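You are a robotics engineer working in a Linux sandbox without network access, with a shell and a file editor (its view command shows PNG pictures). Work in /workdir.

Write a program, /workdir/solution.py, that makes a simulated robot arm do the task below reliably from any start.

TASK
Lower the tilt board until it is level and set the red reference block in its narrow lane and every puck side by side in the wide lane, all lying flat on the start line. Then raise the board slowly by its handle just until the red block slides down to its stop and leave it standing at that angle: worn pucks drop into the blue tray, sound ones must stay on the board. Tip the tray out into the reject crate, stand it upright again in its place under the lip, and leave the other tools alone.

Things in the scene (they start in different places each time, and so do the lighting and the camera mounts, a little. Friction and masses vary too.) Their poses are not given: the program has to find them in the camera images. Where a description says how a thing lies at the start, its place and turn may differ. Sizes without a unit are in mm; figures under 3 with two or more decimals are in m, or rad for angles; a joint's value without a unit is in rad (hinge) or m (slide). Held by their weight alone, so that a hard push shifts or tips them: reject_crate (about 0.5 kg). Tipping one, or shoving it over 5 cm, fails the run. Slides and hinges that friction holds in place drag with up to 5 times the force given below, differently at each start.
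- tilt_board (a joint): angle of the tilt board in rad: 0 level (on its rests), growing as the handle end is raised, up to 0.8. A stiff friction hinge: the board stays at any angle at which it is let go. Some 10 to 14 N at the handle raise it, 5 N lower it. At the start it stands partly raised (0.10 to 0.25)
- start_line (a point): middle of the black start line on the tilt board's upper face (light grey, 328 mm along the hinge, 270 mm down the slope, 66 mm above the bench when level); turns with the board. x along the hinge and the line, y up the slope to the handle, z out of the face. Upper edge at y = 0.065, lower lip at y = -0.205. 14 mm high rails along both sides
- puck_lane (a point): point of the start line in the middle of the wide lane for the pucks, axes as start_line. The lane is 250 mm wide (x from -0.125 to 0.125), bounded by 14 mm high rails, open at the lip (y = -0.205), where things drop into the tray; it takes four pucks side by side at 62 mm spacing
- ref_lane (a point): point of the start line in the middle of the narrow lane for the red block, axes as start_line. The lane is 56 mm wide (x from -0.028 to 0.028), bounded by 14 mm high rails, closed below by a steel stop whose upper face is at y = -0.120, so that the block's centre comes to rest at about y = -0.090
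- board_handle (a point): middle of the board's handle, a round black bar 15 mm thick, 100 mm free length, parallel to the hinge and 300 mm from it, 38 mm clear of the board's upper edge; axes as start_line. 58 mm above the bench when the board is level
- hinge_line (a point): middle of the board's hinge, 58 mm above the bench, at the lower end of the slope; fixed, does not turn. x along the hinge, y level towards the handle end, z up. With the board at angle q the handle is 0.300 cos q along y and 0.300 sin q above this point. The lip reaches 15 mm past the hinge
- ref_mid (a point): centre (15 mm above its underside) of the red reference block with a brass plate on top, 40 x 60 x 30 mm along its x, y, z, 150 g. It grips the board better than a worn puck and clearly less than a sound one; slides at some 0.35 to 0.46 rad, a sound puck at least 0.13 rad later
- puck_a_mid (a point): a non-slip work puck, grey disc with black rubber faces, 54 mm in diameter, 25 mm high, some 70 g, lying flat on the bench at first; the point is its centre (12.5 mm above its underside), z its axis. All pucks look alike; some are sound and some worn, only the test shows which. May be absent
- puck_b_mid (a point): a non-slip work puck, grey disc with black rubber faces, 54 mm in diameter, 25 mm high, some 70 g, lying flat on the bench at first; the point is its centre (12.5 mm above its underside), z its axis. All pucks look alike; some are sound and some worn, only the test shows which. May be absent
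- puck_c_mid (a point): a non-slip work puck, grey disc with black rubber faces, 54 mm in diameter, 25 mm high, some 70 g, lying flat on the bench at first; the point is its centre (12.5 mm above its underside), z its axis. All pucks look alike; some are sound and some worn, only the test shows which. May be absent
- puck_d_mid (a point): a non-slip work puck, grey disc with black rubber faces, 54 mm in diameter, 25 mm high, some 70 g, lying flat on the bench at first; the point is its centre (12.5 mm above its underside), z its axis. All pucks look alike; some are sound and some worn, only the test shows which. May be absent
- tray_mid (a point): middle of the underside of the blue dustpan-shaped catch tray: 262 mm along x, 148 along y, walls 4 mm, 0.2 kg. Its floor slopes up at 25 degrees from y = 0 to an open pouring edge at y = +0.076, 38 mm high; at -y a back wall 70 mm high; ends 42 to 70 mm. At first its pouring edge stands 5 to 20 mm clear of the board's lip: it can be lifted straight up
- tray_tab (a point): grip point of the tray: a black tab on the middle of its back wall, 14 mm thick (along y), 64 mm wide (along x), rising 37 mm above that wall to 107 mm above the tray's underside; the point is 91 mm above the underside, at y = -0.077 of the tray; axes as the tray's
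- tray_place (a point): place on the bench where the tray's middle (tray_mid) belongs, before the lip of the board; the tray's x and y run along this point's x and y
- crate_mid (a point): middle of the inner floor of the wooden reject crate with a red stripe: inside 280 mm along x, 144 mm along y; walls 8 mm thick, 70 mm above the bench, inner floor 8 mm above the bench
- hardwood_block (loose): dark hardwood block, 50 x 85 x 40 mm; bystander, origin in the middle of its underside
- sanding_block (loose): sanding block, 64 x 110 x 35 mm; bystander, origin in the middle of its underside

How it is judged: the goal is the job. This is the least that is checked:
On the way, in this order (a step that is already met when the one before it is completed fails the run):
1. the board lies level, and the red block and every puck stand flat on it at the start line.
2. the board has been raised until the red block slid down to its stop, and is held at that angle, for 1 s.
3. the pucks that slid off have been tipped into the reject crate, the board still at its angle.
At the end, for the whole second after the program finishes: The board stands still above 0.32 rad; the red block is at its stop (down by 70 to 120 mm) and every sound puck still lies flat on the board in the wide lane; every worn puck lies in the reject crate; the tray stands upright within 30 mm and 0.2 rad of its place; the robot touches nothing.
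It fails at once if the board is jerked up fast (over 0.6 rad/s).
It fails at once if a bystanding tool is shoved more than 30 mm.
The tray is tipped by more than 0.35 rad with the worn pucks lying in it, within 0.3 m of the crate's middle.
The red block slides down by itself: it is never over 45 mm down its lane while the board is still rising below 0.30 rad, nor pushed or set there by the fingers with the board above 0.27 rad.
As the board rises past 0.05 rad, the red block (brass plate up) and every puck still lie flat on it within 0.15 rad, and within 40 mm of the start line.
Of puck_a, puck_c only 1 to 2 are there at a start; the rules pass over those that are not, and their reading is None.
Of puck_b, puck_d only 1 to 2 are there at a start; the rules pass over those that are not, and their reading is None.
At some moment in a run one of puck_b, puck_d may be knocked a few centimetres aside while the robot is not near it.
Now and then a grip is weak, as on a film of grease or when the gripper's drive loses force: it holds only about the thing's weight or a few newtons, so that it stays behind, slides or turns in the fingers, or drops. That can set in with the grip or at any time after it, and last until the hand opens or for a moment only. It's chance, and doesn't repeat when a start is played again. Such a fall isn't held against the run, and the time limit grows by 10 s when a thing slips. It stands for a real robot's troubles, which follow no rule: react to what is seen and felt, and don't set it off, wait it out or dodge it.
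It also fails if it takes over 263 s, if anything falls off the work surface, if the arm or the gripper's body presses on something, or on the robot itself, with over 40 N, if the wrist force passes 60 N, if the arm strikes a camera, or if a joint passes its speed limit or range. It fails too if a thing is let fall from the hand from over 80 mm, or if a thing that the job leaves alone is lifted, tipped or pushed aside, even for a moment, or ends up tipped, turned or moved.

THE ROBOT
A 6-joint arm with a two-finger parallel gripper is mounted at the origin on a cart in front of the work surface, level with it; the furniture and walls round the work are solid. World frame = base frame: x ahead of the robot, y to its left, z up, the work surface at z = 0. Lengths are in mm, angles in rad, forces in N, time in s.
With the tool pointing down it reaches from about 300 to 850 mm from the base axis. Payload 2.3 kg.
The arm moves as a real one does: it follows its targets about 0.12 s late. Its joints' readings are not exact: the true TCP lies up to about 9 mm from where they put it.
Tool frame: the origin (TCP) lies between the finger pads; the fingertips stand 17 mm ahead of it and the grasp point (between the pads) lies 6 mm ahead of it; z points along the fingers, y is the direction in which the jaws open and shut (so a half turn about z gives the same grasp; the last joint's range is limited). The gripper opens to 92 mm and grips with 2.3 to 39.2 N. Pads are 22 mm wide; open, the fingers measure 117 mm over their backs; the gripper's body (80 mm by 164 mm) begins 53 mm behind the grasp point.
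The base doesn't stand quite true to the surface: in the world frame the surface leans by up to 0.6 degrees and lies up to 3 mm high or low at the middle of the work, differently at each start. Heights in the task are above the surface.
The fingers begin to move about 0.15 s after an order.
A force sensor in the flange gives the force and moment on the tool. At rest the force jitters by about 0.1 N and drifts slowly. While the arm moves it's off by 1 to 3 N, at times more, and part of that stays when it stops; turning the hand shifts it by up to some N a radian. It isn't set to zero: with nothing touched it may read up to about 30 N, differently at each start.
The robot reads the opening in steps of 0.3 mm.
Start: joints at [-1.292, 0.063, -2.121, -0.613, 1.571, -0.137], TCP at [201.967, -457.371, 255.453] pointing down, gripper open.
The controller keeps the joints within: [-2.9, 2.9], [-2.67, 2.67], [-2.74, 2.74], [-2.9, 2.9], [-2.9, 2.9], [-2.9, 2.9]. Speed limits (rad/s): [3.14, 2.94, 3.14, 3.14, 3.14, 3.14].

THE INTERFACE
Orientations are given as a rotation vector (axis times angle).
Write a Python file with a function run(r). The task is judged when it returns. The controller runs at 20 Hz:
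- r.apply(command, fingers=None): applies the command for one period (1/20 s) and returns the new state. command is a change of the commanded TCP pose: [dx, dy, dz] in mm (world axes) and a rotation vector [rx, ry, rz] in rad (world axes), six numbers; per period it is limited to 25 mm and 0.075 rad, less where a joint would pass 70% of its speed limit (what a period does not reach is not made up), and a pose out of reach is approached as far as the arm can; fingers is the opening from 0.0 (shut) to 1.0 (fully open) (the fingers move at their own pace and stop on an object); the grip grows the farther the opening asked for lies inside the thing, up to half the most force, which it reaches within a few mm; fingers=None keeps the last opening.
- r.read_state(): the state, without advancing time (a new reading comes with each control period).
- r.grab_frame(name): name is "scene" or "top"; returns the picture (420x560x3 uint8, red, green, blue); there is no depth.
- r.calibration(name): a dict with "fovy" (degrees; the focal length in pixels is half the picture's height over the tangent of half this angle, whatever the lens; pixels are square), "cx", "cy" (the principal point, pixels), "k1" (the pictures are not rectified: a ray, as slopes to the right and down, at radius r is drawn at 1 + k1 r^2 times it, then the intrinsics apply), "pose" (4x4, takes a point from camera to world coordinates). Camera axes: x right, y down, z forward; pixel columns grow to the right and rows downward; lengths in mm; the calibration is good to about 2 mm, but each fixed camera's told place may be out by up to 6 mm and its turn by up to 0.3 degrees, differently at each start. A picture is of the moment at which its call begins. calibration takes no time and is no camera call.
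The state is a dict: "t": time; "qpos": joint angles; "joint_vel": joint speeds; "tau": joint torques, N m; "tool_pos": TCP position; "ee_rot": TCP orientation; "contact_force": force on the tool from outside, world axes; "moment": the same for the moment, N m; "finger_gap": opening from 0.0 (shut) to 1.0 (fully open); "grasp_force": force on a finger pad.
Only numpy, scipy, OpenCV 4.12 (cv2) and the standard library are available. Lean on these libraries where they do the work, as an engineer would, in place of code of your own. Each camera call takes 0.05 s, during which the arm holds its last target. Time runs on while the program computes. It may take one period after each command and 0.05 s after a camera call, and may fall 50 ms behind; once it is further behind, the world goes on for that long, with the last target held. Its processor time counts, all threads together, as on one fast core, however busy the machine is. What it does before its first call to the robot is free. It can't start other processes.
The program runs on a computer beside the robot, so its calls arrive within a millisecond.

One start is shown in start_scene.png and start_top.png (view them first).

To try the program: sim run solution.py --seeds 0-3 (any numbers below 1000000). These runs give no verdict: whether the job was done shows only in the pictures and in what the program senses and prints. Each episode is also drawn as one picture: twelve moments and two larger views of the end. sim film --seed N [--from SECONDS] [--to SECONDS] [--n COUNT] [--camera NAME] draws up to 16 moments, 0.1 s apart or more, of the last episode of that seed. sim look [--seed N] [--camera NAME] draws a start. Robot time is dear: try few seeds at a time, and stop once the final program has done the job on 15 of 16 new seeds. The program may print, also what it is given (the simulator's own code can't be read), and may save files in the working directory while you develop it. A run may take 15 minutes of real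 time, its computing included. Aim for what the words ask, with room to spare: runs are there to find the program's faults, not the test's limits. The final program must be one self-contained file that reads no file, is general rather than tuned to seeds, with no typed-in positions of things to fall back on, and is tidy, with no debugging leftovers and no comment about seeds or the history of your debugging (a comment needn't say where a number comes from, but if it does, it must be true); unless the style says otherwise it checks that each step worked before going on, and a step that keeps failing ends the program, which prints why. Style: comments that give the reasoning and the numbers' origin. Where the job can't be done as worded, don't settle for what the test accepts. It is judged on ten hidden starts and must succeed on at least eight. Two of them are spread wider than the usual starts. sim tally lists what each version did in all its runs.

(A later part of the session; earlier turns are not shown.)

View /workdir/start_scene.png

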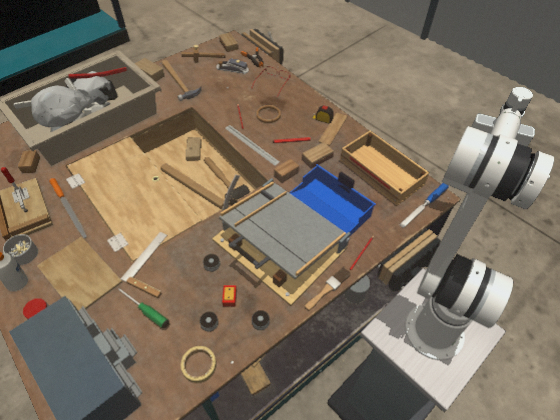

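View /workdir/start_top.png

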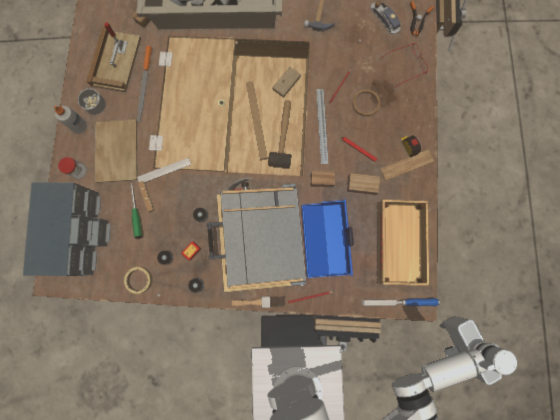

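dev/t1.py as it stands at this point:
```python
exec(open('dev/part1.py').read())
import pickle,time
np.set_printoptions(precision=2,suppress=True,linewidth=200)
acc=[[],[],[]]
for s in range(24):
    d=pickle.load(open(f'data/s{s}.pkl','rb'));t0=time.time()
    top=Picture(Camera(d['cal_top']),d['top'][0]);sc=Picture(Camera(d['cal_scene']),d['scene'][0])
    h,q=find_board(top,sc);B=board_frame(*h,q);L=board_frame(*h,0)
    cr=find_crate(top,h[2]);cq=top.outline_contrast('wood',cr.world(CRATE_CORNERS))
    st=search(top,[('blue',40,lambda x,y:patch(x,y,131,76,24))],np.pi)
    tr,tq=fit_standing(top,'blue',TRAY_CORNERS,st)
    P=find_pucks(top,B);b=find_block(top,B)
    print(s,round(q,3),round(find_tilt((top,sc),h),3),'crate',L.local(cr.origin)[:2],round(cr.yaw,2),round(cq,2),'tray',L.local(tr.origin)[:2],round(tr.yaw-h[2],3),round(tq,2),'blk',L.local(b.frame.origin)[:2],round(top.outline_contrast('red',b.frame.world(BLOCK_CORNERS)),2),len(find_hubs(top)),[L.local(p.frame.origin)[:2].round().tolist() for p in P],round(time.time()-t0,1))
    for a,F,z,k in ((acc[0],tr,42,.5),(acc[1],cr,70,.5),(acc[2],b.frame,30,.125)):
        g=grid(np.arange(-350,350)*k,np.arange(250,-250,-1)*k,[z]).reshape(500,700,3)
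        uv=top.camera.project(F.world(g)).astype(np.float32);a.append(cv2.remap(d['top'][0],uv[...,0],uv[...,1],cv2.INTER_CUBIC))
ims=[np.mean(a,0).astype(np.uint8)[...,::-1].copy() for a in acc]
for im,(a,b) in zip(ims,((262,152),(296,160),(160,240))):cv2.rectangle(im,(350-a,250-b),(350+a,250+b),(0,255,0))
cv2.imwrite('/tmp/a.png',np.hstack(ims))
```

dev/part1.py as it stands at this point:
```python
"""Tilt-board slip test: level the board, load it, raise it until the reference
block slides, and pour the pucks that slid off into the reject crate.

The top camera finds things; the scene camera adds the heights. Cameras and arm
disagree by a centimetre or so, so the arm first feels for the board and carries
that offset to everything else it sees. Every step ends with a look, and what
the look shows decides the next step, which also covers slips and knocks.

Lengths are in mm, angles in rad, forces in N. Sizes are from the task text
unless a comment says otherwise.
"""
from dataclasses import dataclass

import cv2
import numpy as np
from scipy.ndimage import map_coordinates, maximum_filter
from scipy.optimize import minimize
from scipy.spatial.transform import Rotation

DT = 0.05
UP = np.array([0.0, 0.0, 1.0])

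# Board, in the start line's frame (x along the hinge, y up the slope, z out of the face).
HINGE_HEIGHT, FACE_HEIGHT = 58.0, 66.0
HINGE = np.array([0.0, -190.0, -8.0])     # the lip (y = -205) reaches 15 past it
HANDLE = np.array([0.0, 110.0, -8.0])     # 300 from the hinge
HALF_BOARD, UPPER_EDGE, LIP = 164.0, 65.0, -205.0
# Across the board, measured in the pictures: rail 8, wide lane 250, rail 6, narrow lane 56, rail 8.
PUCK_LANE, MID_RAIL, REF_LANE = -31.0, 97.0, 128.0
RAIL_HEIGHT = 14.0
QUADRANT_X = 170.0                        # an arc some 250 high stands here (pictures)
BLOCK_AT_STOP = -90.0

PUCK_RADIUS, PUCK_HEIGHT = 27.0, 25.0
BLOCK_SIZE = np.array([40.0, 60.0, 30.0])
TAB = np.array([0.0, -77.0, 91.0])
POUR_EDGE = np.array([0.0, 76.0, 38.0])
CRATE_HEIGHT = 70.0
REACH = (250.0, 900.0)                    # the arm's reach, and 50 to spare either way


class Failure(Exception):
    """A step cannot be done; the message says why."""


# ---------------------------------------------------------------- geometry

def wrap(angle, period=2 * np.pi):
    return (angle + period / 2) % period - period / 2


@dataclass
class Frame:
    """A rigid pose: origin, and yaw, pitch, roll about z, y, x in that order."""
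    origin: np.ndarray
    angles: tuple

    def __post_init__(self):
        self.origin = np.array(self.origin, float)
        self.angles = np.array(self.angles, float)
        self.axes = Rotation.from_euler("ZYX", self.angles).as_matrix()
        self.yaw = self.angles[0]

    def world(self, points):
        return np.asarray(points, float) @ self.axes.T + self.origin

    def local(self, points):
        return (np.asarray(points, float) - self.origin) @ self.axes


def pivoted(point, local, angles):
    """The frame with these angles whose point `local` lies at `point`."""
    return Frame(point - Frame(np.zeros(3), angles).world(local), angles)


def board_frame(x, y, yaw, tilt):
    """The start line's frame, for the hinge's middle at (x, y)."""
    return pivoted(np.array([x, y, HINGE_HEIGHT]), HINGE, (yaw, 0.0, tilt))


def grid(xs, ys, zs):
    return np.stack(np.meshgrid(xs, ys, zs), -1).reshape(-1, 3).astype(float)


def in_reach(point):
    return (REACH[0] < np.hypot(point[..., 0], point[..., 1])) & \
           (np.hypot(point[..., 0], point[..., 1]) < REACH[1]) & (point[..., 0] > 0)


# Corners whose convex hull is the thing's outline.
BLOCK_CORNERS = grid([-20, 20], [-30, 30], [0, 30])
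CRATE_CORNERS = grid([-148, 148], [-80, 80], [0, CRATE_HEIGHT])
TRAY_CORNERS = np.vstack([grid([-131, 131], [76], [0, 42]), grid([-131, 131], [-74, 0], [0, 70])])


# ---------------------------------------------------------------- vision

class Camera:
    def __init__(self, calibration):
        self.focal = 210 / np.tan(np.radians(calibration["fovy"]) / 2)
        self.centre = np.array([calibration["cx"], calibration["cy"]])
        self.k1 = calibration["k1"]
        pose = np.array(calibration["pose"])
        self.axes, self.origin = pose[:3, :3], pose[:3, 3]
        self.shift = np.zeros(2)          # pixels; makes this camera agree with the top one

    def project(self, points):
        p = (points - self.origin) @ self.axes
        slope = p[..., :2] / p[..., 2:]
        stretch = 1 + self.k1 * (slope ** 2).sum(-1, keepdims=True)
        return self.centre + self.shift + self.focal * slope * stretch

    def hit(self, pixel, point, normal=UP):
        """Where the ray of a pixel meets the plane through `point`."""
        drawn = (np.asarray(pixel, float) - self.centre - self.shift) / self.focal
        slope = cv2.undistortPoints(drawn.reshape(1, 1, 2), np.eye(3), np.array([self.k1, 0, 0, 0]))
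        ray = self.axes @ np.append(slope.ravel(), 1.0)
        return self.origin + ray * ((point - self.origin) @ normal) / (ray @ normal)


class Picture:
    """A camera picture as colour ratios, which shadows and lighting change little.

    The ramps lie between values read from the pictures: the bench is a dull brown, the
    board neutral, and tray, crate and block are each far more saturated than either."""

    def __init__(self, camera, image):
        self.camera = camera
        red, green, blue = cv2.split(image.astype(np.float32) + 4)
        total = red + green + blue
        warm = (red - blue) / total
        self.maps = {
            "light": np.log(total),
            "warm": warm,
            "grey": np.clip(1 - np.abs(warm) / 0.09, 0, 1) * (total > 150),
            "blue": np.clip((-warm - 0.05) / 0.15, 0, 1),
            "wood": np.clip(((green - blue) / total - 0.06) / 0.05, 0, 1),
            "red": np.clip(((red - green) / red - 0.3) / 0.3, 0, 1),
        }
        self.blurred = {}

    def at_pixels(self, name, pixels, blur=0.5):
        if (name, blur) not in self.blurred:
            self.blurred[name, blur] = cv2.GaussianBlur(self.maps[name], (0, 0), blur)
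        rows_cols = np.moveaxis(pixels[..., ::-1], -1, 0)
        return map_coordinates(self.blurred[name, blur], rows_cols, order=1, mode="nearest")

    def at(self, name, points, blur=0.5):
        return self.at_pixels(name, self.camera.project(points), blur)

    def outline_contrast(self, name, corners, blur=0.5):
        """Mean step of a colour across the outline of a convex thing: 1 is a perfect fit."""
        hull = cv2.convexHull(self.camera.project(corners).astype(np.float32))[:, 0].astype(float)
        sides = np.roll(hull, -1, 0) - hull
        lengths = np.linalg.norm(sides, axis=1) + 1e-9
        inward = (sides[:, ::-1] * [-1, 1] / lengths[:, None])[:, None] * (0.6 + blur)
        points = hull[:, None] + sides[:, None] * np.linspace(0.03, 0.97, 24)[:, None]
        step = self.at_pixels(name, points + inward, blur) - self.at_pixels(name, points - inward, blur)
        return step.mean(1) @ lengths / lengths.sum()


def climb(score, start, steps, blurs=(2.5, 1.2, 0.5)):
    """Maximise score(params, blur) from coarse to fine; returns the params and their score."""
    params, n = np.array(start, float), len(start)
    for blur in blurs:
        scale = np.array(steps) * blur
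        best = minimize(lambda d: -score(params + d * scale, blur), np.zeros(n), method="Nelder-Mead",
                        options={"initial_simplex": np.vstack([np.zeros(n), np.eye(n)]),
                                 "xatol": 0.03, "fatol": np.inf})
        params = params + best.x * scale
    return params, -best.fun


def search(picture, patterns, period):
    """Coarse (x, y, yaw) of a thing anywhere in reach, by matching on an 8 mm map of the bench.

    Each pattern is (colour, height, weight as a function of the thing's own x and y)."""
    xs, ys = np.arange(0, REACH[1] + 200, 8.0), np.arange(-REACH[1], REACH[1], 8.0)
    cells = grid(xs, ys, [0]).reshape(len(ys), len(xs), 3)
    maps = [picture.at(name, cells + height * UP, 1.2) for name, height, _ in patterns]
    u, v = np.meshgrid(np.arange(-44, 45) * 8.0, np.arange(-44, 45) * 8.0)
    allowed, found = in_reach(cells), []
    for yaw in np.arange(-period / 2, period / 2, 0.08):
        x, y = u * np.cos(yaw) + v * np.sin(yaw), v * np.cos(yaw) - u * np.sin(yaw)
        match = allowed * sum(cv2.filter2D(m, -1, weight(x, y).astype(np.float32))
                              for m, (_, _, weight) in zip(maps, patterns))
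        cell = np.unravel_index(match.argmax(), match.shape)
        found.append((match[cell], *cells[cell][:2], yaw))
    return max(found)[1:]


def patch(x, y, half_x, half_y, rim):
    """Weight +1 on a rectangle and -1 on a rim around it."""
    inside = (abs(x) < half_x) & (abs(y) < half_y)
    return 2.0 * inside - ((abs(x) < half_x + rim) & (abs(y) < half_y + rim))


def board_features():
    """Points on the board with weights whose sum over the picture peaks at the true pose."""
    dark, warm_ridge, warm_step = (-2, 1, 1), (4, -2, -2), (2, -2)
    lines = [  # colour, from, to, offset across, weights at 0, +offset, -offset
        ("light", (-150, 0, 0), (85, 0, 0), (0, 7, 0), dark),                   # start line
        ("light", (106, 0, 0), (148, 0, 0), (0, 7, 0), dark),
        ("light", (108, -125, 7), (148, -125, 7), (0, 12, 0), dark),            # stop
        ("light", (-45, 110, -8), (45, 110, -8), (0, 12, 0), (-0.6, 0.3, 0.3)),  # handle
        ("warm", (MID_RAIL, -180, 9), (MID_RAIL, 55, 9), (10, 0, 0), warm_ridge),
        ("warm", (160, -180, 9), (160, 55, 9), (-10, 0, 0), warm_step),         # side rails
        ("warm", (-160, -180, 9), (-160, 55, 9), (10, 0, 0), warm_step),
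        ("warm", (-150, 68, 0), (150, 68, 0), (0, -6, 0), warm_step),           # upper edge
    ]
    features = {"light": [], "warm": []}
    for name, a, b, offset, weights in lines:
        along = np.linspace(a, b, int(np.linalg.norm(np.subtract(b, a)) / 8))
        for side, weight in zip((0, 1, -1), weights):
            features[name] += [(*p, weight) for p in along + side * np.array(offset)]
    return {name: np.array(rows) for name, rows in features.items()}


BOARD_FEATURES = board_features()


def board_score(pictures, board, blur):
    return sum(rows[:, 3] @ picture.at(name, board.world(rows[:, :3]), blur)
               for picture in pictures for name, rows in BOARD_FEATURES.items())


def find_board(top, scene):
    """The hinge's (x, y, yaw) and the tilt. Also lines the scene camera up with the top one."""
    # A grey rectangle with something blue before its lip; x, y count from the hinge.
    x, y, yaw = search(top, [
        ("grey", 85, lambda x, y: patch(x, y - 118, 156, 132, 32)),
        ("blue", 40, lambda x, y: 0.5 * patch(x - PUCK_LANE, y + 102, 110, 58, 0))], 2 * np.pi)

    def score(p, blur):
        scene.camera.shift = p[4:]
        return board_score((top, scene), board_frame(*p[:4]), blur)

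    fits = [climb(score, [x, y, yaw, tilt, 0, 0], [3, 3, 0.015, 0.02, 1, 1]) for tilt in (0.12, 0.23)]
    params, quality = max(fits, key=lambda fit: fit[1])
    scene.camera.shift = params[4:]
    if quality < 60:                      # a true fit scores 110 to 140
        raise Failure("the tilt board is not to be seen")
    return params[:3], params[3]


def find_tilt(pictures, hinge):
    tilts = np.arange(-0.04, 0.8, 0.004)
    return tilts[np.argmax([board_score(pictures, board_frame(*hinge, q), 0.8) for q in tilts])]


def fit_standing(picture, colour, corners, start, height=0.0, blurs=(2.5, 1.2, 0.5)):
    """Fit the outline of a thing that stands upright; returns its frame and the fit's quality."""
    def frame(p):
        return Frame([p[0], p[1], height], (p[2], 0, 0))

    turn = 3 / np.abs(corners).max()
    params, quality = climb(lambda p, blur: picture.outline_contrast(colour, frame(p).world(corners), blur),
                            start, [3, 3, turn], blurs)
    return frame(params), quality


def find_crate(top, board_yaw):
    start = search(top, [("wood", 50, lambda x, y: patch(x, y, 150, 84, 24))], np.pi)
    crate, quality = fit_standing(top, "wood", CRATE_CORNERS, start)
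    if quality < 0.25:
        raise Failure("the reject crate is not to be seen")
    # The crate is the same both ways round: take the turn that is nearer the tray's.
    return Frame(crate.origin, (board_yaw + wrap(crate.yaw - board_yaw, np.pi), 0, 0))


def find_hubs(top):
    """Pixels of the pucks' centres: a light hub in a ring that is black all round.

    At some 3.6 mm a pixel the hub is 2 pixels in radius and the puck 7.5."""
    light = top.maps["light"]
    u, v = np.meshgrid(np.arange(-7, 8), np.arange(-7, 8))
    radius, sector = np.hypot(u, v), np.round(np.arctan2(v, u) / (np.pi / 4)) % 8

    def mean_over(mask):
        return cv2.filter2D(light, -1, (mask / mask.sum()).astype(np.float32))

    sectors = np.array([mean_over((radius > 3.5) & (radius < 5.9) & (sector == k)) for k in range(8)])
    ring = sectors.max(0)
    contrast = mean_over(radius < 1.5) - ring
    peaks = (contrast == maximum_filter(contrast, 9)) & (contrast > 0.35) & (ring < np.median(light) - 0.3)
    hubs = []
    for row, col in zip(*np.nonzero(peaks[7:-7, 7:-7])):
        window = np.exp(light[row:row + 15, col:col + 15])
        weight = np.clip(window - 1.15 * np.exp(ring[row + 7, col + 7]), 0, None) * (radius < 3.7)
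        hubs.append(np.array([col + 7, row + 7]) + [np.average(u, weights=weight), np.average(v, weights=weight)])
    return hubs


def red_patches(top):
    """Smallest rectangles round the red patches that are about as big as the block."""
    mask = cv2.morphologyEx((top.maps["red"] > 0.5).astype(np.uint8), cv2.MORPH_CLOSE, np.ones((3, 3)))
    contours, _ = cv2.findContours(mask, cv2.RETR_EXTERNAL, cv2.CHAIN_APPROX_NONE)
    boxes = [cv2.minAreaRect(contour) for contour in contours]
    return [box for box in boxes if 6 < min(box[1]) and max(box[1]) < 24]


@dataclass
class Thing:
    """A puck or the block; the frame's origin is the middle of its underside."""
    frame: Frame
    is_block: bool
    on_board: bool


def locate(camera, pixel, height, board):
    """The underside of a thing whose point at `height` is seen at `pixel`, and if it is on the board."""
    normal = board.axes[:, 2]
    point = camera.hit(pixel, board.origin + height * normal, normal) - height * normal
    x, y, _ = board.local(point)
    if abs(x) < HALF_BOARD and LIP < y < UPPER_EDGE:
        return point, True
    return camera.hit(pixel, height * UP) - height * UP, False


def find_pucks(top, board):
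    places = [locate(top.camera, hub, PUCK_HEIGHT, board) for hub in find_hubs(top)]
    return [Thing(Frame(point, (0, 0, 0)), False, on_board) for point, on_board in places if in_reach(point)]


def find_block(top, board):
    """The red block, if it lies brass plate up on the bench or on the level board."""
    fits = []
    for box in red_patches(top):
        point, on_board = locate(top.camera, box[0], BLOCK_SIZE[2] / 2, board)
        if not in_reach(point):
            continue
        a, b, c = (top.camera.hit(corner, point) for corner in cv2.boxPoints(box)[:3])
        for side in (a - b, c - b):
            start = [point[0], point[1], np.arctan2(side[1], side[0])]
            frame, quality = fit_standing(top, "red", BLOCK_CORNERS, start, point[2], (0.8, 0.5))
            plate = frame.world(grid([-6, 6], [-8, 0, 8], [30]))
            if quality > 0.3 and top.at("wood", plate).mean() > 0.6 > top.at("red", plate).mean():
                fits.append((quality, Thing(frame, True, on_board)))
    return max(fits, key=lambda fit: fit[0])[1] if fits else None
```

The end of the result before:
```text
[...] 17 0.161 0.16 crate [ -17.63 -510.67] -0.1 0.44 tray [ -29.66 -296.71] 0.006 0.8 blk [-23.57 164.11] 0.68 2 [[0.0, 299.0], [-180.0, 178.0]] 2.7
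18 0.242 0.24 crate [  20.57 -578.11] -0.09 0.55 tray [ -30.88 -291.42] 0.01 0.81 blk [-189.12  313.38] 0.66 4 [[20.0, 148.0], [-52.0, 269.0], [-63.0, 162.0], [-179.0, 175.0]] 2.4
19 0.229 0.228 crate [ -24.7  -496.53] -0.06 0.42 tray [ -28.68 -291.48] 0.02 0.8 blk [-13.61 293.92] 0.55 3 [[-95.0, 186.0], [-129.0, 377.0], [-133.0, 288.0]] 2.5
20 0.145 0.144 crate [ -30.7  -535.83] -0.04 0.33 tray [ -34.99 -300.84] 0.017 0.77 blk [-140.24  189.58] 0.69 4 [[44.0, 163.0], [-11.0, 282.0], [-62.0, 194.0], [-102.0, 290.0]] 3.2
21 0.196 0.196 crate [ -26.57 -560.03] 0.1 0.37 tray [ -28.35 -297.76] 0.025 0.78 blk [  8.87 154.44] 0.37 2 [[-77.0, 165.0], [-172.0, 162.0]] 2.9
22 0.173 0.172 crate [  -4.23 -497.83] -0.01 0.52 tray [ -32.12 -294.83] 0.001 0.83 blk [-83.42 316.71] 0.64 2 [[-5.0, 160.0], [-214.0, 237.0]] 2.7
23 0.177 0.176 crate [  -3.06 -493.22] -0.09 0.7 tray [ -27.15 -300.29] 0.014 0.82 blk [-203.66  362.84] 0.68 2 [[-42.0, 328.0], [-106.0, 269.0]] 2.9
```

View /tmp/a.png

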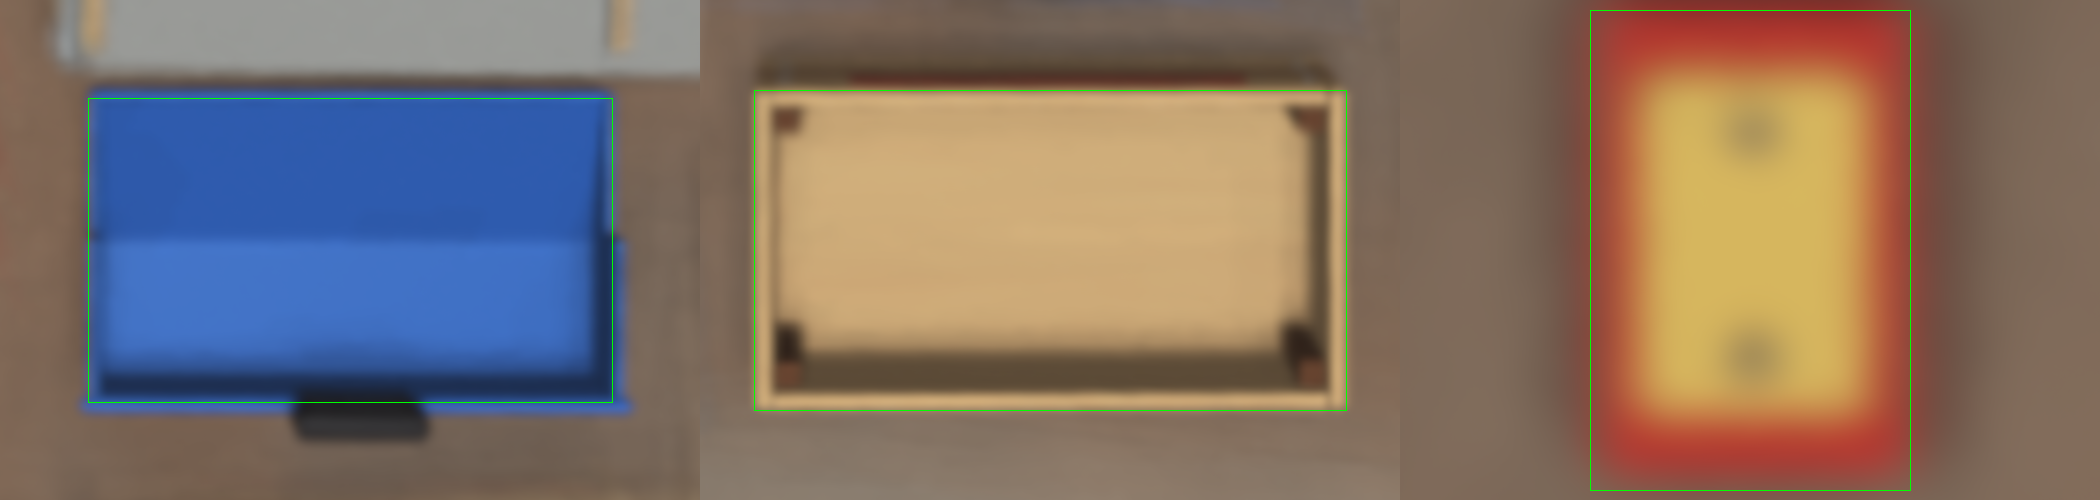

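```bash
cd /workdir; cat > dev/t2.py <<'E'
exec(open('dev/part1.py').read())
import pickle
np.set_printoptions(precision=2,suppress=True,linewidth=200)
u,v=np.meshgrid(np.arange(-12,13),np.arange(-12,13));rad=np.hypot(u,v);sec=np.round(np.arctan2(v,u)/(np.pi/4))%8
for s in range(24):
    d=pickle.load(open(f'data/s{s}.pkl','rb'));im=d['top'][0]
    top=Picture(Camera(d['cal_top']),im);L=top.maps['light']
    f=im.astype(np.float32)+4;top.maps['y']=(f[...,1]-f[...,2])/f.sum(2)
    g=grid(np.arange(300,900,10),np.arange(-600,600,10),[0]);g=g[in_reach(g)]
    pl=grid(np.arange(400,600,10),np.arange(380,480,10),[0]);cr=grid(np.arange(480,580,10),np.arange(-420,-380,10),[0])
    print(s,'med',np.median(L).round(2),'reach',[np.median(top.at(k,g)).round(3).item() for k in('light','warm','y')],'bench',[np.median(top.at(k,pl)).round(3).item() for k in('light','warm','y')],'crate',np.median(top.at('y',cr)).round(3))
    for h in find_hubs(top):
        c,r=np.round(h).astype(int);w=L[r-12:r+13,c-12:c+13]
        S=np.array([w[(rad>3.5)&(rad<5.9)&(sec==k)].mean() for k in range(8)]);O=np.array([w[(rad>9)&(rad<11.5)&(sec==k)].mean() for k in range(8)])
        print('    ',h,'hub %.2f ring-med %.2f spread %.2f out %.2f warm %.2f'%(w[rad<1.5].mean()-S.max(),S.max()-np.median(L),np.ptp(S),np.median(O)-S.mean(),top.maps['warm'][r-12:r+13,c-12:c+13][rad<5.5].mean()))
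E
python3 dev/t2.py
```

```text
0 med 6.02 reach [5.86299991607666, 0.10199999809265137, 0.04600000008940697] bench [5.808000087738037, 0.09600000083446503, 0.0430000014603138] crate 0.086
     [177.63 227.27] hub 0.92 ring-med -0.93 spread 0.03 out 0.74 warm 0.00
     [187.96 252.7 ] hub 0.95 ring-med -0.94 spread 0.03 out 0.75 warm 0.01
     [185.73 282.24] hub 0.96 ring-med -0.93 spread 0.05 out 0.78 warm 0.00
1 med 5.98 reach [5.820000171661377, 0.12200000137090683, 0.05700000002980232] bench [5.789000034332275, 0.12600000202655792, 0.05700000002980232] crate 0.111
     [145.2  246.05] hub 0.91 ring-med -0.98 spread 0.05 out 0.83 warm 0.02
     [198.96 253.66] hub 0.95 ring-med -1.00 spread 0.04 out 0.79 warm 0.02
2 med 6.03 reach [5.869999885559082, 0.10499999672174454, 0.04800000041723251] bench [5.8429999351501465, 0.10899999737739563, 0.04800000041723251] crate 0.103
     [216.31 208.91] hub 1.07 ring-med -1.01 spread 0.07 out 0.86 warm 0.01
     [189.94 230.54] hub 1.10 ring-med -1.01 spread 0.07 out 0.84 warm 0.01
     [160.32 261.87] hub 1.11 ring-med -0.99 spread 0.09 out 0.89 warm 0.01
3 med 5.98 reach [5.848999977111816, 0.09799999743700027, 0.04100000113248825] bench [5.818999767303467, 0.10199999809265137, 0.041999999433755875] crate 0.091
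     [196.17 227.67] hub 1.07 ring-med -0.91 spread 0.07 out 0.76 warm -0.00
     [160.54 236.55] hub 0.97 ring-med -0.89 spread 0.07 out 0.78 warm -0.00
     [215.94 256.68] hub 1.15 ring-med -0.93 spread 0.05 out 0.77 warm -0.00
4 med 5.96 reach [5.929999828338623, 0.10400000214576721, 0.04800000041723251] bench [5.895999908447266, 0.10300000011920929, 0.04699999839067459] crate 0.098
     [182.97 233.47] hub 1.01 ring-med -0.95 spread 0.06 out 0.90 warm 0.00
     [152.59 274.1 ] hub 1.01 ring-med -0.95 spread 0.07 out 0.94 warm -0.00
     [184.63 276.17] hub 1.06 ring-med -0.96 spread 0.08 out 0.91 warm 0.00
5 med 5.93 reach [5.896999835968018, 0.11800000071525574, 0.05299999937415123] bench [5.861000061035156, 0.12099999934434891, 0.052000001072883606] crate 0.106
     [210.69 226.87] hub 1.12 ring-med -0.97 spread 0.07 out 0.92 warm 0.02
     [196.72 254.68] hub 1.11 ring-med -0.97 spread 0.06 out 0.88 warm 0.02
     [163.86 256.54] hub 1.03 ring-med -0.95 spread 0.07 out 0.92 warm 0.02
     [192.52 284.51] hub 1.01 ring-med -0.92 spread 0.10 out 0.92 warm 0.02
6 med 5.83 reach [5.800000190734863, 0.0989999994635582, 0.041999999433755875] bench [5.763000011444092, 0.10400000214576721, 0.0430000014603138] crate 0.089
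     [204.9  227.01] hub 0.85 ring-med -0.68 spread 0.02 out 0.60 warm 0.02
     [151.63 237.82] hub 0.83 ring-med -0.75 spread 0.04 out 0.73 warm 0.02
     [193.71 269.08] hub 0.89 ring-med -0.74 spread 0.03 out 0.66 warm 0.02
7 med 5.86 reach [5.765999794006348, 0.10000000149011612, 0.04500000178813934] bench [5.723999977111816, 0.10499999672174454, 0.04500000178813934] crate 0.101
     [142.03 246.39] hub 0.98 ring-med -0.99 spread 0.08 out 0.93 warm 0.00
     [165.91 251.26] hub 1.03 ring-med -1.01 spread 0.05 out 0.90 warm 0.00
8 med 5.97 reach [5.926000118255615, 0.12700000405311584, 0.057999998331069946] bench [5.869999885559082, 0.12200000137090683, 0.054999999701976776] crate 0.114
     [184.11 235.44] hub 1.11 ring-med -0.90 spread 0.08 out 0.86 warm 0.02
     [167.02 256.01] hub 1.15 ring-med -0.90 spread 0.08 out 0.87 warm 0.02
     [187.91 273.94] hub 1.22 ring-med -0.93 spread 0.05 out 0.87 warm 0.02
     [212.74 278.72] hub 1.23 ring-med -0.93 spread 0.05 out 0.87 warm 0.02
9 med 5.98 reach [5.875999927520752, 0.10999999940395355, 0.05000000074505806] bench [5.822000026702881, 0.10899999737739563, 0.04699999839067459] crate 0.061
     [185.5  227.52] hub 1.02 ring-med -0.89 spread 0.08 out 0.76 warm 0.01
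     [155.24 243.53] hub 0.99 ring-med -0.91 spread 0.07 out 0.84 warm 0.01
     [164.8  268.34] hub 1.02 ring-med -0.91 spread 0.08 out 0.83 warm 0.01
10 med 6.05 reach [5.888000011444092, 0.1080000028014183, 0.04600000008940697] bench [5.853000164031982, 0.1120000034570694, 0.04699999839067459] crate 0.1
     [190.46 241.12] hub 0.76 ring-med -0.79 spread 0.03 out 0.59 warm 0.03
     [163.25 243.23] hub 0.74 ring-med -0.79 spread 0.06 out 0.61 warm 0.03
11 med 6.01 reach [5.818999767303467, 0.10199999809265137, 0.04399999976158142] bench [5.7820000648498535, 0.0989999994635582, 0.0430000014603138] crate 0.095
     [174.82 237.22] hub 0.85 ring-med -1.00 spread 0.09 out 0.81 warm -0.00
     [147.03 254.43] hub 0.81 ring-med -0.97 spread 0.11 out 0.82 warm -0.00
     [201.53 261.6 ] hub 0.85 ring-med -1.02 spread 0.08 out 0.74 warm -0.00
12 med 6.0 reach [5.870999813079834, 0.09700000286102295, 0.04399999976158142] bench [5.839000225067139, 0.10000000149011612, 0.04399999976158142] crate 0.092
     [218.5  216.19] hub 1.02 ring-med -1.05 spread 0.06 out 0.91 warm 0.00
     [190.07 236.55] hub 0.98 ring-med -1.05 spread 0.06 out 0.90 warm 0.00
     [216.11 267.94] hub 1.08 ring-med -1.07 spread 0.03 out 0.93 warm 0.00
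13 med 5.99 reach [5.8520002365112305, 0.09300000220537186, 0.04399999976158142] bench [5.810999870300293, 0.09600000083446503, 0.04399999976158142] crate 0.101
     [196.84 221.9 ] hub 0.82 ring-med -0.81 spread 0.02 out 0.62 warm 0.02
     [170.98 229.51] hub 0.75 ring-med -0.81 spread 0.04 out 0.61 warm 0.03
     [218.33 244.17] hub 0.84 ring-med -0.78 spread 0.03 out 0.62 warm 0.02
14 med 6.05 reach [5.89900016784668, 0.10899999737739563, 0.04699999839067459] bench [5.861999988555908, 0.1120000034570694, 0.04600000008940697] crate 0.099
     [193.74 256.1 ] hub 1.01 ring-med -1.03 spread 0.05 out 0.86 warm 0.01
     [216.05 263.64] hub 1.04 ring-med -1.04 spread 0.05 out 0.85 warm 0.01
     [180.22 282.61] hub 0.97 ring-med -1.01 spread 0.05 out 0.84 warm 0.01
     [359.46 317.55] hub 0.13 ring-med -0.27 spread 0.46 out 0.03 warm 0.09
15 med 5.96 reach [5.949999809265137, 0.10700000077486038, 0.04800000041723251] bench [5.9029998779296875, 0.10700000077486038, 0.04800000041723251] crate 0.095
     [188.68 223.8 ] hub 0.82 ring-med -0.71 spread 0.04 out 0.65 warm 0.05
     [165.74 263.13] hub 0.83 ring-med -0.74 spread 0.02 out 0.71 warm 0.05
16 med 5.98 reach [5.900000095367432, 0.10700000077486038, 0.04899999871850014] bench [5.867000102996826, 0.1120000034570694, 0.04899999871850014] crate 0.105
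     [204.16 231.44] hub 0.97 ring-med -0.90 spread 0.11 out 0.85 warm 0.00
     [160.91 253.1 ] hub 0.99 ring-med -0.93 spread 0.07 out 0.89 warm 0.00
     [194.5  258.78] hub 1.00 ring-med -0.95 spread 0.07 out 0.86 warm 0.00
     [214.12 280.43] hub 1.01 ring-med -0.92 spread 0.09 out 0.87 warm -0.00
17 med 5.88 reach [5.749000072479248, 0.12700000405311584, 0.0560000017285347] bench [5.701000213623047, 0.12600000202655792, 0.0560000017285347] crate 0.104
     [172.6 223.3] hub 0.77 ring-med -0.80 spread 0.03 out 0.61 warm 0.05
     [203.01 274.77] hub 0.77 ring-med -0.78 spread 0.03 out 0.59 warm 0.05
18 med 5.97 reach [5.823999881744385, 0.1080000028014183, 0.04899999871850014] bench [5.78000020980835, 0.10499999672174454, 0.04800000041723251] crate 0.102
     [215.42 213.44] hub 0.86 ring-med -0.85 spread 0.21 out 0.79 warm 0.01
     [180.84 229.29] hub 0.98 ring-med -0.96 spread 0.09 out 0.81 warm 0.01
     [208.98 235.3 ] hub 1.02 ring-med -0.97 spread 0.06 out 0.81 warm 0.01
     [201.11 266.31] hub 1.05 ring-med -0.97 spread 0.08 out 0.81 warm 0.01
19 med 5.98 reach [5.822999954223633, 0.10199999809265137, 0.04500000178813934] bench [5.7769999504089355, 0.10700000077486038, 0.04500000178813934] crate 0.094
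     [208.9  249.54] hub 0.73 ring-med -0.78 spread 0.04 out 0.60 warm 0.03
     [156.53 256.49] hub 0.62 ring-med -0.79 spread 0.05 out 0.64 warm 0.04
     [180.48 258.61] hub 0.66 ring-med -0.78 spread 0.05 out 0.61 warm 0.03
20 med 5.95 reach [5.76200008392334, 0.09600000083446503, 0.0430000014603138] bench [5.7170000076293945, 0.09099999815225601, 0.04100000113248825] crate 0.079
     [193.76 219.33] hub 0.81 ring-med -0.95 spread 0.36 out 0.49 warm 0.00
     [160.96 235.08] hub 0.79 ring-med -0.93 spread 0.06 out 0.74 warm 0.00
     [185.16 248.34] hub 0.80 ring-med -0.95 spread 0.03 out 0.73 warm 0.00
     [158.41 260.11] hub 0.78 ring-med -0.93 spread 0.06 out 0.75 warm 0.00
21 med 5.96 reach [5.841000080108643, 0.09600000083446503, 0.041999999433755875] bench [5.814000129699707, 0.09799999743700027, 0.041999999433755875] crate 0.089
     [196.54 243.98] hub 0.72 ring-med -0.72 spread 0.03 out 0.56 warm 0.03
     [193.43 269.84] hub 0.72 ring-med -0.73 spread 0.03 out 0.58 warm 0.03
22 med 5.98 reach [5.935999870300293, 0.11800000071525574, 0.050999999046325684] bench [5.900000095367432, 0.11599999666213989, 0.04899999871850014] crate 0.093
     [202.68 226.07] hub 1.12 ring-med -1.00 spread 0.06 out 0.86 warm 0.01
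     [175.38 280.99] hub 1.05 ring-med -0.93 spread 0.11 out 0.92 warm 0.01
23 med 5.89 reach [5.724999904632568, 0.11500000208616257, 0.050999999046325684] bench [5.697000026702881, 0.11999999731779099, 0.052000001072883606] crate 0.104
     [179.32 219.89] hub 0.91 ring-med -0.96 spread 0.08 out 0.80 warm 0.02
     [192.57 239.17] hub 0.99 ring-med -1.01 spread 0.04 out 0.79 warm 0.02
```

```bash
cd /workdir; python3 - <<'E'
s=open('dev/part1.py').read()
s=s.replace('''        warm = (red - blue) / total
        self.maps = {
            "light": np.log(total),
            "warm": warm,
''','''        warm, yellow = (red - blue) / total, (green - blue) / total
        self.blurred = {}
        self.maps = {
            "light": np.log(total),
            "warm": warm,
            "yellow": yellow,
''').replace('''            "wood": np.clip(((green - blue) / total - 0.06) / 0.05, 0, 1),
''','').replace('''        }
        self.blurred = {}
''','''        }
        # Bare bench fills most of the arm's reach, so the median there is its colour.
        cells = grid(np.arange(300, 900, 15), np.arange(-600, 600, 15), [0])
        self.bench = {name: np.median(self.at(name, cells[in_reach(cells)])) for name in ("light", "warm", "yellow")}
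        self.maps["wood"] = np.clip((yellow - float(self.bench["yellow"]) - 0.01) / 0.03, 0, 1)
''').replace('''    def outline_contrast(''','''    def clutter(self, points):
        """How unlike bare bench these places look, from 0 to 1; mere shade does not count."""
        unlike = np.max([np.abs(self.at("warm", points) - self.bench["warm"]) / 0.04,
                         np.abs(self.at("yellow", points) - self.bench["yellow"]) / 0.025,
                         (self.at("light", points) - self.bench["light"]) / 0.15], axis=0)
        return np.clip(unlike - 1, 0, 1)

    def outline_contrast(''')
s=s.replace('''    peaks = (contrast == maximum_filter(contrast, 9)) & (contrast > 0.35) & (ring < np.median(light) - 0.3)
''','''    # In log brightness, hubs were seen 0.6 to 1.2 above the ring, rings 0.5 to 1 below the bench.
    peaks = (contrast == maximum_filter(contrast, 9)) & (contrast > 0.35) & (ring < top.bench["light"] - 0.35)
    peaks &= np.ptp(sectors, axis=0) < 0.6 * contrast
''')
a=s.index('def find_block');
s=s[:a]+'''def find_block(top, board):
    """The red block, if it lies brass plate up on the bench or on the level board."""
    fits = []
    for box in red_patches(top):
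        point, on_board = locate(top.camera, box[0], BLOCK_SIZE[2] / 2, board)
        if not in_reach(point):
            continue

        def frame(p):
            return Frame([p[0], p[1], point[2]], (p[2], 0, 0))

        def score(p, blur):
            # The plate counts most: the block's shaded sides blur its own outline.
            return 0.3 * top.outline_contrast("red", frame(p).world(BLOCK_CORNERS), blur) \\
                - top.outline_contrast("red", frame(p).world(PLATE_CORNERS), blur)

        for yaw in np.arange(4) * np.pi / 4:
            params, quality = climb(score, [point[0], point[1], yaw], [3, 3, 0.15], (0.8, 0.5))
            fits.append((quality, Thing(frame(params), True, on_board)))
    quality, block = max(fits, key=lambda fit: fit[0], default=(0, None))
    return block if quality > 0.4 else None
'''
s=s.replace('''CRATE_CORNERS =''','''PLATE_CORNERS = grid([-14.5, 14.5], [-22.5, 22.5], [30])      # the brass plate (pictures)
CRATE_CORNERS =''')
open('dev/part1.py','w').write(s)
t=open('dev/t1.py').read().replace("round(top.outline_contrast('red',b.frame.world(BLOCK_CORNERS)),2)","round(b.frame.yaw,2),round(.3*top.outline_contrast('red',b.frame.world(BLOCK_CORNERS))-top.outline_contrast('red',b.frame.world(PLATE_CORNERS)),2),len(red_patches(top))")
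open('dev/t1.py','w').write(t)
E
python3 dev/t1.py | cut -c1-150
```

View /tmp/a.png

```text
0 0.221 0.22 crate [ -20.43 -517.21] 0.06 0.7 tray [ -27.84 -294.69] 0.001 0.77 blk [-24.99 159.81] -1.02 0.88 2 3 [[-36.0, 264.0], [-123.0, 212.0], [
1 0.106 0.104 crate [ -34.35 -506.03] 0.09 0.82 tray [ -31.27 -292.99] -0.011 0.85 blk [-15.52 298.3 ] 1.15 0.8 2 2 [[-105.0, 383.0], [-126.0, 188.0]]
2 0.122 0.124 crate [  13.75 -519.14] 0.02 0.83 tray [ -30.43 -299.19] 0.031 0.77 blk [-183.97  306.6 ] 0.7 0.89 2 3 [[58.0, 190.0], [-28.0, 282.0], [
3 0.105 0.104 crate [ -69.93 -566.74] -0.02 0.8 tray [ -32.66 -295.9 ] 0.013 0.81 blk [-151.    239.73] -1.0 0.87 2 3 [[-12.0, 219.0], [-40.0, 351.0],
4 0.167 0.168 crate [ -15.53 -512.3 ] -0.0 0.74 tray [ -28.82 -296.79] 0.018 0.85 blk [-111.94  152.4 ] 1.25 0.96 2 3 [[-27.0, 288.0], [-175.0, 389.0]
5 0.117 0.116 crate [ -40.4  -501.74] 0.09 0.73 tray [ -32.29 -294.16] -0.025 0.82 blk [-26.73 328.83] 2.57 0.76 2 4 [[-2.0, 174.0], [-106.0, 218.0], 
6 0.233 0.232 crate [ -41.96 -510.72] 0.06 0.53 tray [ -31.58 -295.87] -0.014 0.78 blk [-68.07 244.08] 2.36 0.78 2 3 [[-14.0, 154.0], [-56.0, 351.0], 
7 0.201 0.2 crate [  26.66 -505.84] -0.08 0.82 tray [ -35.06 -295.43] -0.006 0.85 blk [-37.46 338.1 ] 1.6 0.91 2 2 [[-131.0, 439.0], [-139.0, 352.0]] 
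8 0.135 0.132 crate [-108.09 -517.27] -0.1 0.74 tray [ -31.61 -294.1 ] -0.019 0.83 blk [-92.07 174.73] 0.22 0.88 2 4 [[-8.0, 283.0], [-78.0, 348.0], [
9 0.113 0.112 crate [-104.77 -521.63] 0.01 0.72 tray [ -27.04 -294.65] 0.022 0.81 blk [-59.17 201.2 ] -0.81 0.85 2 3 [[31.0, 176.0], [-17.0, 292.0], [
10 0.183 0.18 crate [ -24.82 -586.44] 0.01 0.75 tray [ -36.8  -293.29] -0.005 0.77 blk [-149.61  193.71] -0.41 0.7 2 2 [[-66.0, 166.0], [-80.0, 266.0]
11 0.082 0.08 crate [ -20.49 -542.85] -0.03 0.84 tray [ -35.53 -295.33] -0.005 0.82 blk [-22.63 177.13] 3.06 0.85 2 3 [[-34.0, 286.0], [-103.0, 378.0]
12 0.143 0.144 crate [  -8.08 -528.71] -0.09 0.75 tray [ -34.84 -294.95] 0.024 0.81 blk [-176.77  418.45] 2.54 0.83 2 3 [[8.0, 182.0], [-79.0, 276.0],
13 0.111 0.108 crate [ -12.46 -525.16] -0.09 0.68 tray [ -27.45 -295.41] 0.025 0.8 blk [-180.58  348.  ] 2.83 0.8 2 3 [[1.0, 233.0], [-30.0, 326.0], [
14 0.188 0.188 crate [-119.23 -530.82] 0.03 0.78 tray [ -30.6  -294.47] 0.001 0.84 blk [ -9.21 321.66] 0.89 0.82 2 3 [[-69.0, 239.0], [-105.0, 161.0],
15 0.198 0.196 crate [  17.09 -530.36] 0.01 0.53 tray [ -36.29 -293.19] -0.002 0.77 blk [-150.58  178.84] 3.48 0.81 2 2 [[-24.0, 231.0], [-173.0, 295.
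16 0.184 0.184 crate [   9.   -493.67] -0.08 0.77 tray [ -38.57 -294.1 ] -0.025 0.84 blk [-25.34 294.17] 1.31 0.84 2 4 [[-27.0, 203.0], [-112.0, 357.0
17 0.161 0.16 crate [ -17.69 -511.03] -0.11 0.56 tray [ -29.66 -296.71] 0.006 0.8 blk [-24.35 162.54] 0.6 0.83 2 2 [[0.0, 299.0], [-180.0, 178.0]] 3.2
18 0.242 0.24 crate [  20.72 -578.85] -0.09 0.79 tray [ -30.88 -291.42] 0.01 0.81 blk [-189.53  310.49] 1.08 0.8 2 4 [[20.0, 148.0], [-52.0, 269.0], [
19 0.229 0.228 crate [ -24.9  -497.76] -0.07 0.74 tray [ -28.68 -291.48] 0.02 0.8 blk [-15.1  291.27] 0.43 0.7 2 3 [[-95.0, 186.0], [-129.0, 377.0], [
20 0.145 0.144 crate [ -30.73 -536.82] -0.04 0.52 tray [ -34.99 -300.84] 0.017 0.77 blk [-140.46  189.01] 0.13 0.83 2 4 [[44.0, 163.0], [-11.0, 282.0]
21 0.196 0.196 crate [ -26.59 -560.23] 0.1 0.7 tray [ -28.35 -297.76] 0.025 0.78 blk [  8.43 153.92] 2.86 0.49 2 2 [[-77.0, 165.0], [-172.0, 162.0]] 2
22 0.173 0.172 crate [  -4.27 -498.14] -0.01 0.74 tray [ -32.12 -294.83] 0.001 0.83 blk [-83.56 315.3 ] 2.81 0.85 2 2 [[-5.0, 160.0], [-214.0, 237.0]]
23 0.177 0.176 crate [  -3.   -493.41] -0.09 0.81 tray [ -27.15 -300.29] 0.014 0.82 blk [-203.49  361.3 ] 0.15 0.84 2 2 [[-42.0, 328.0], [-106.0, 269.
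```

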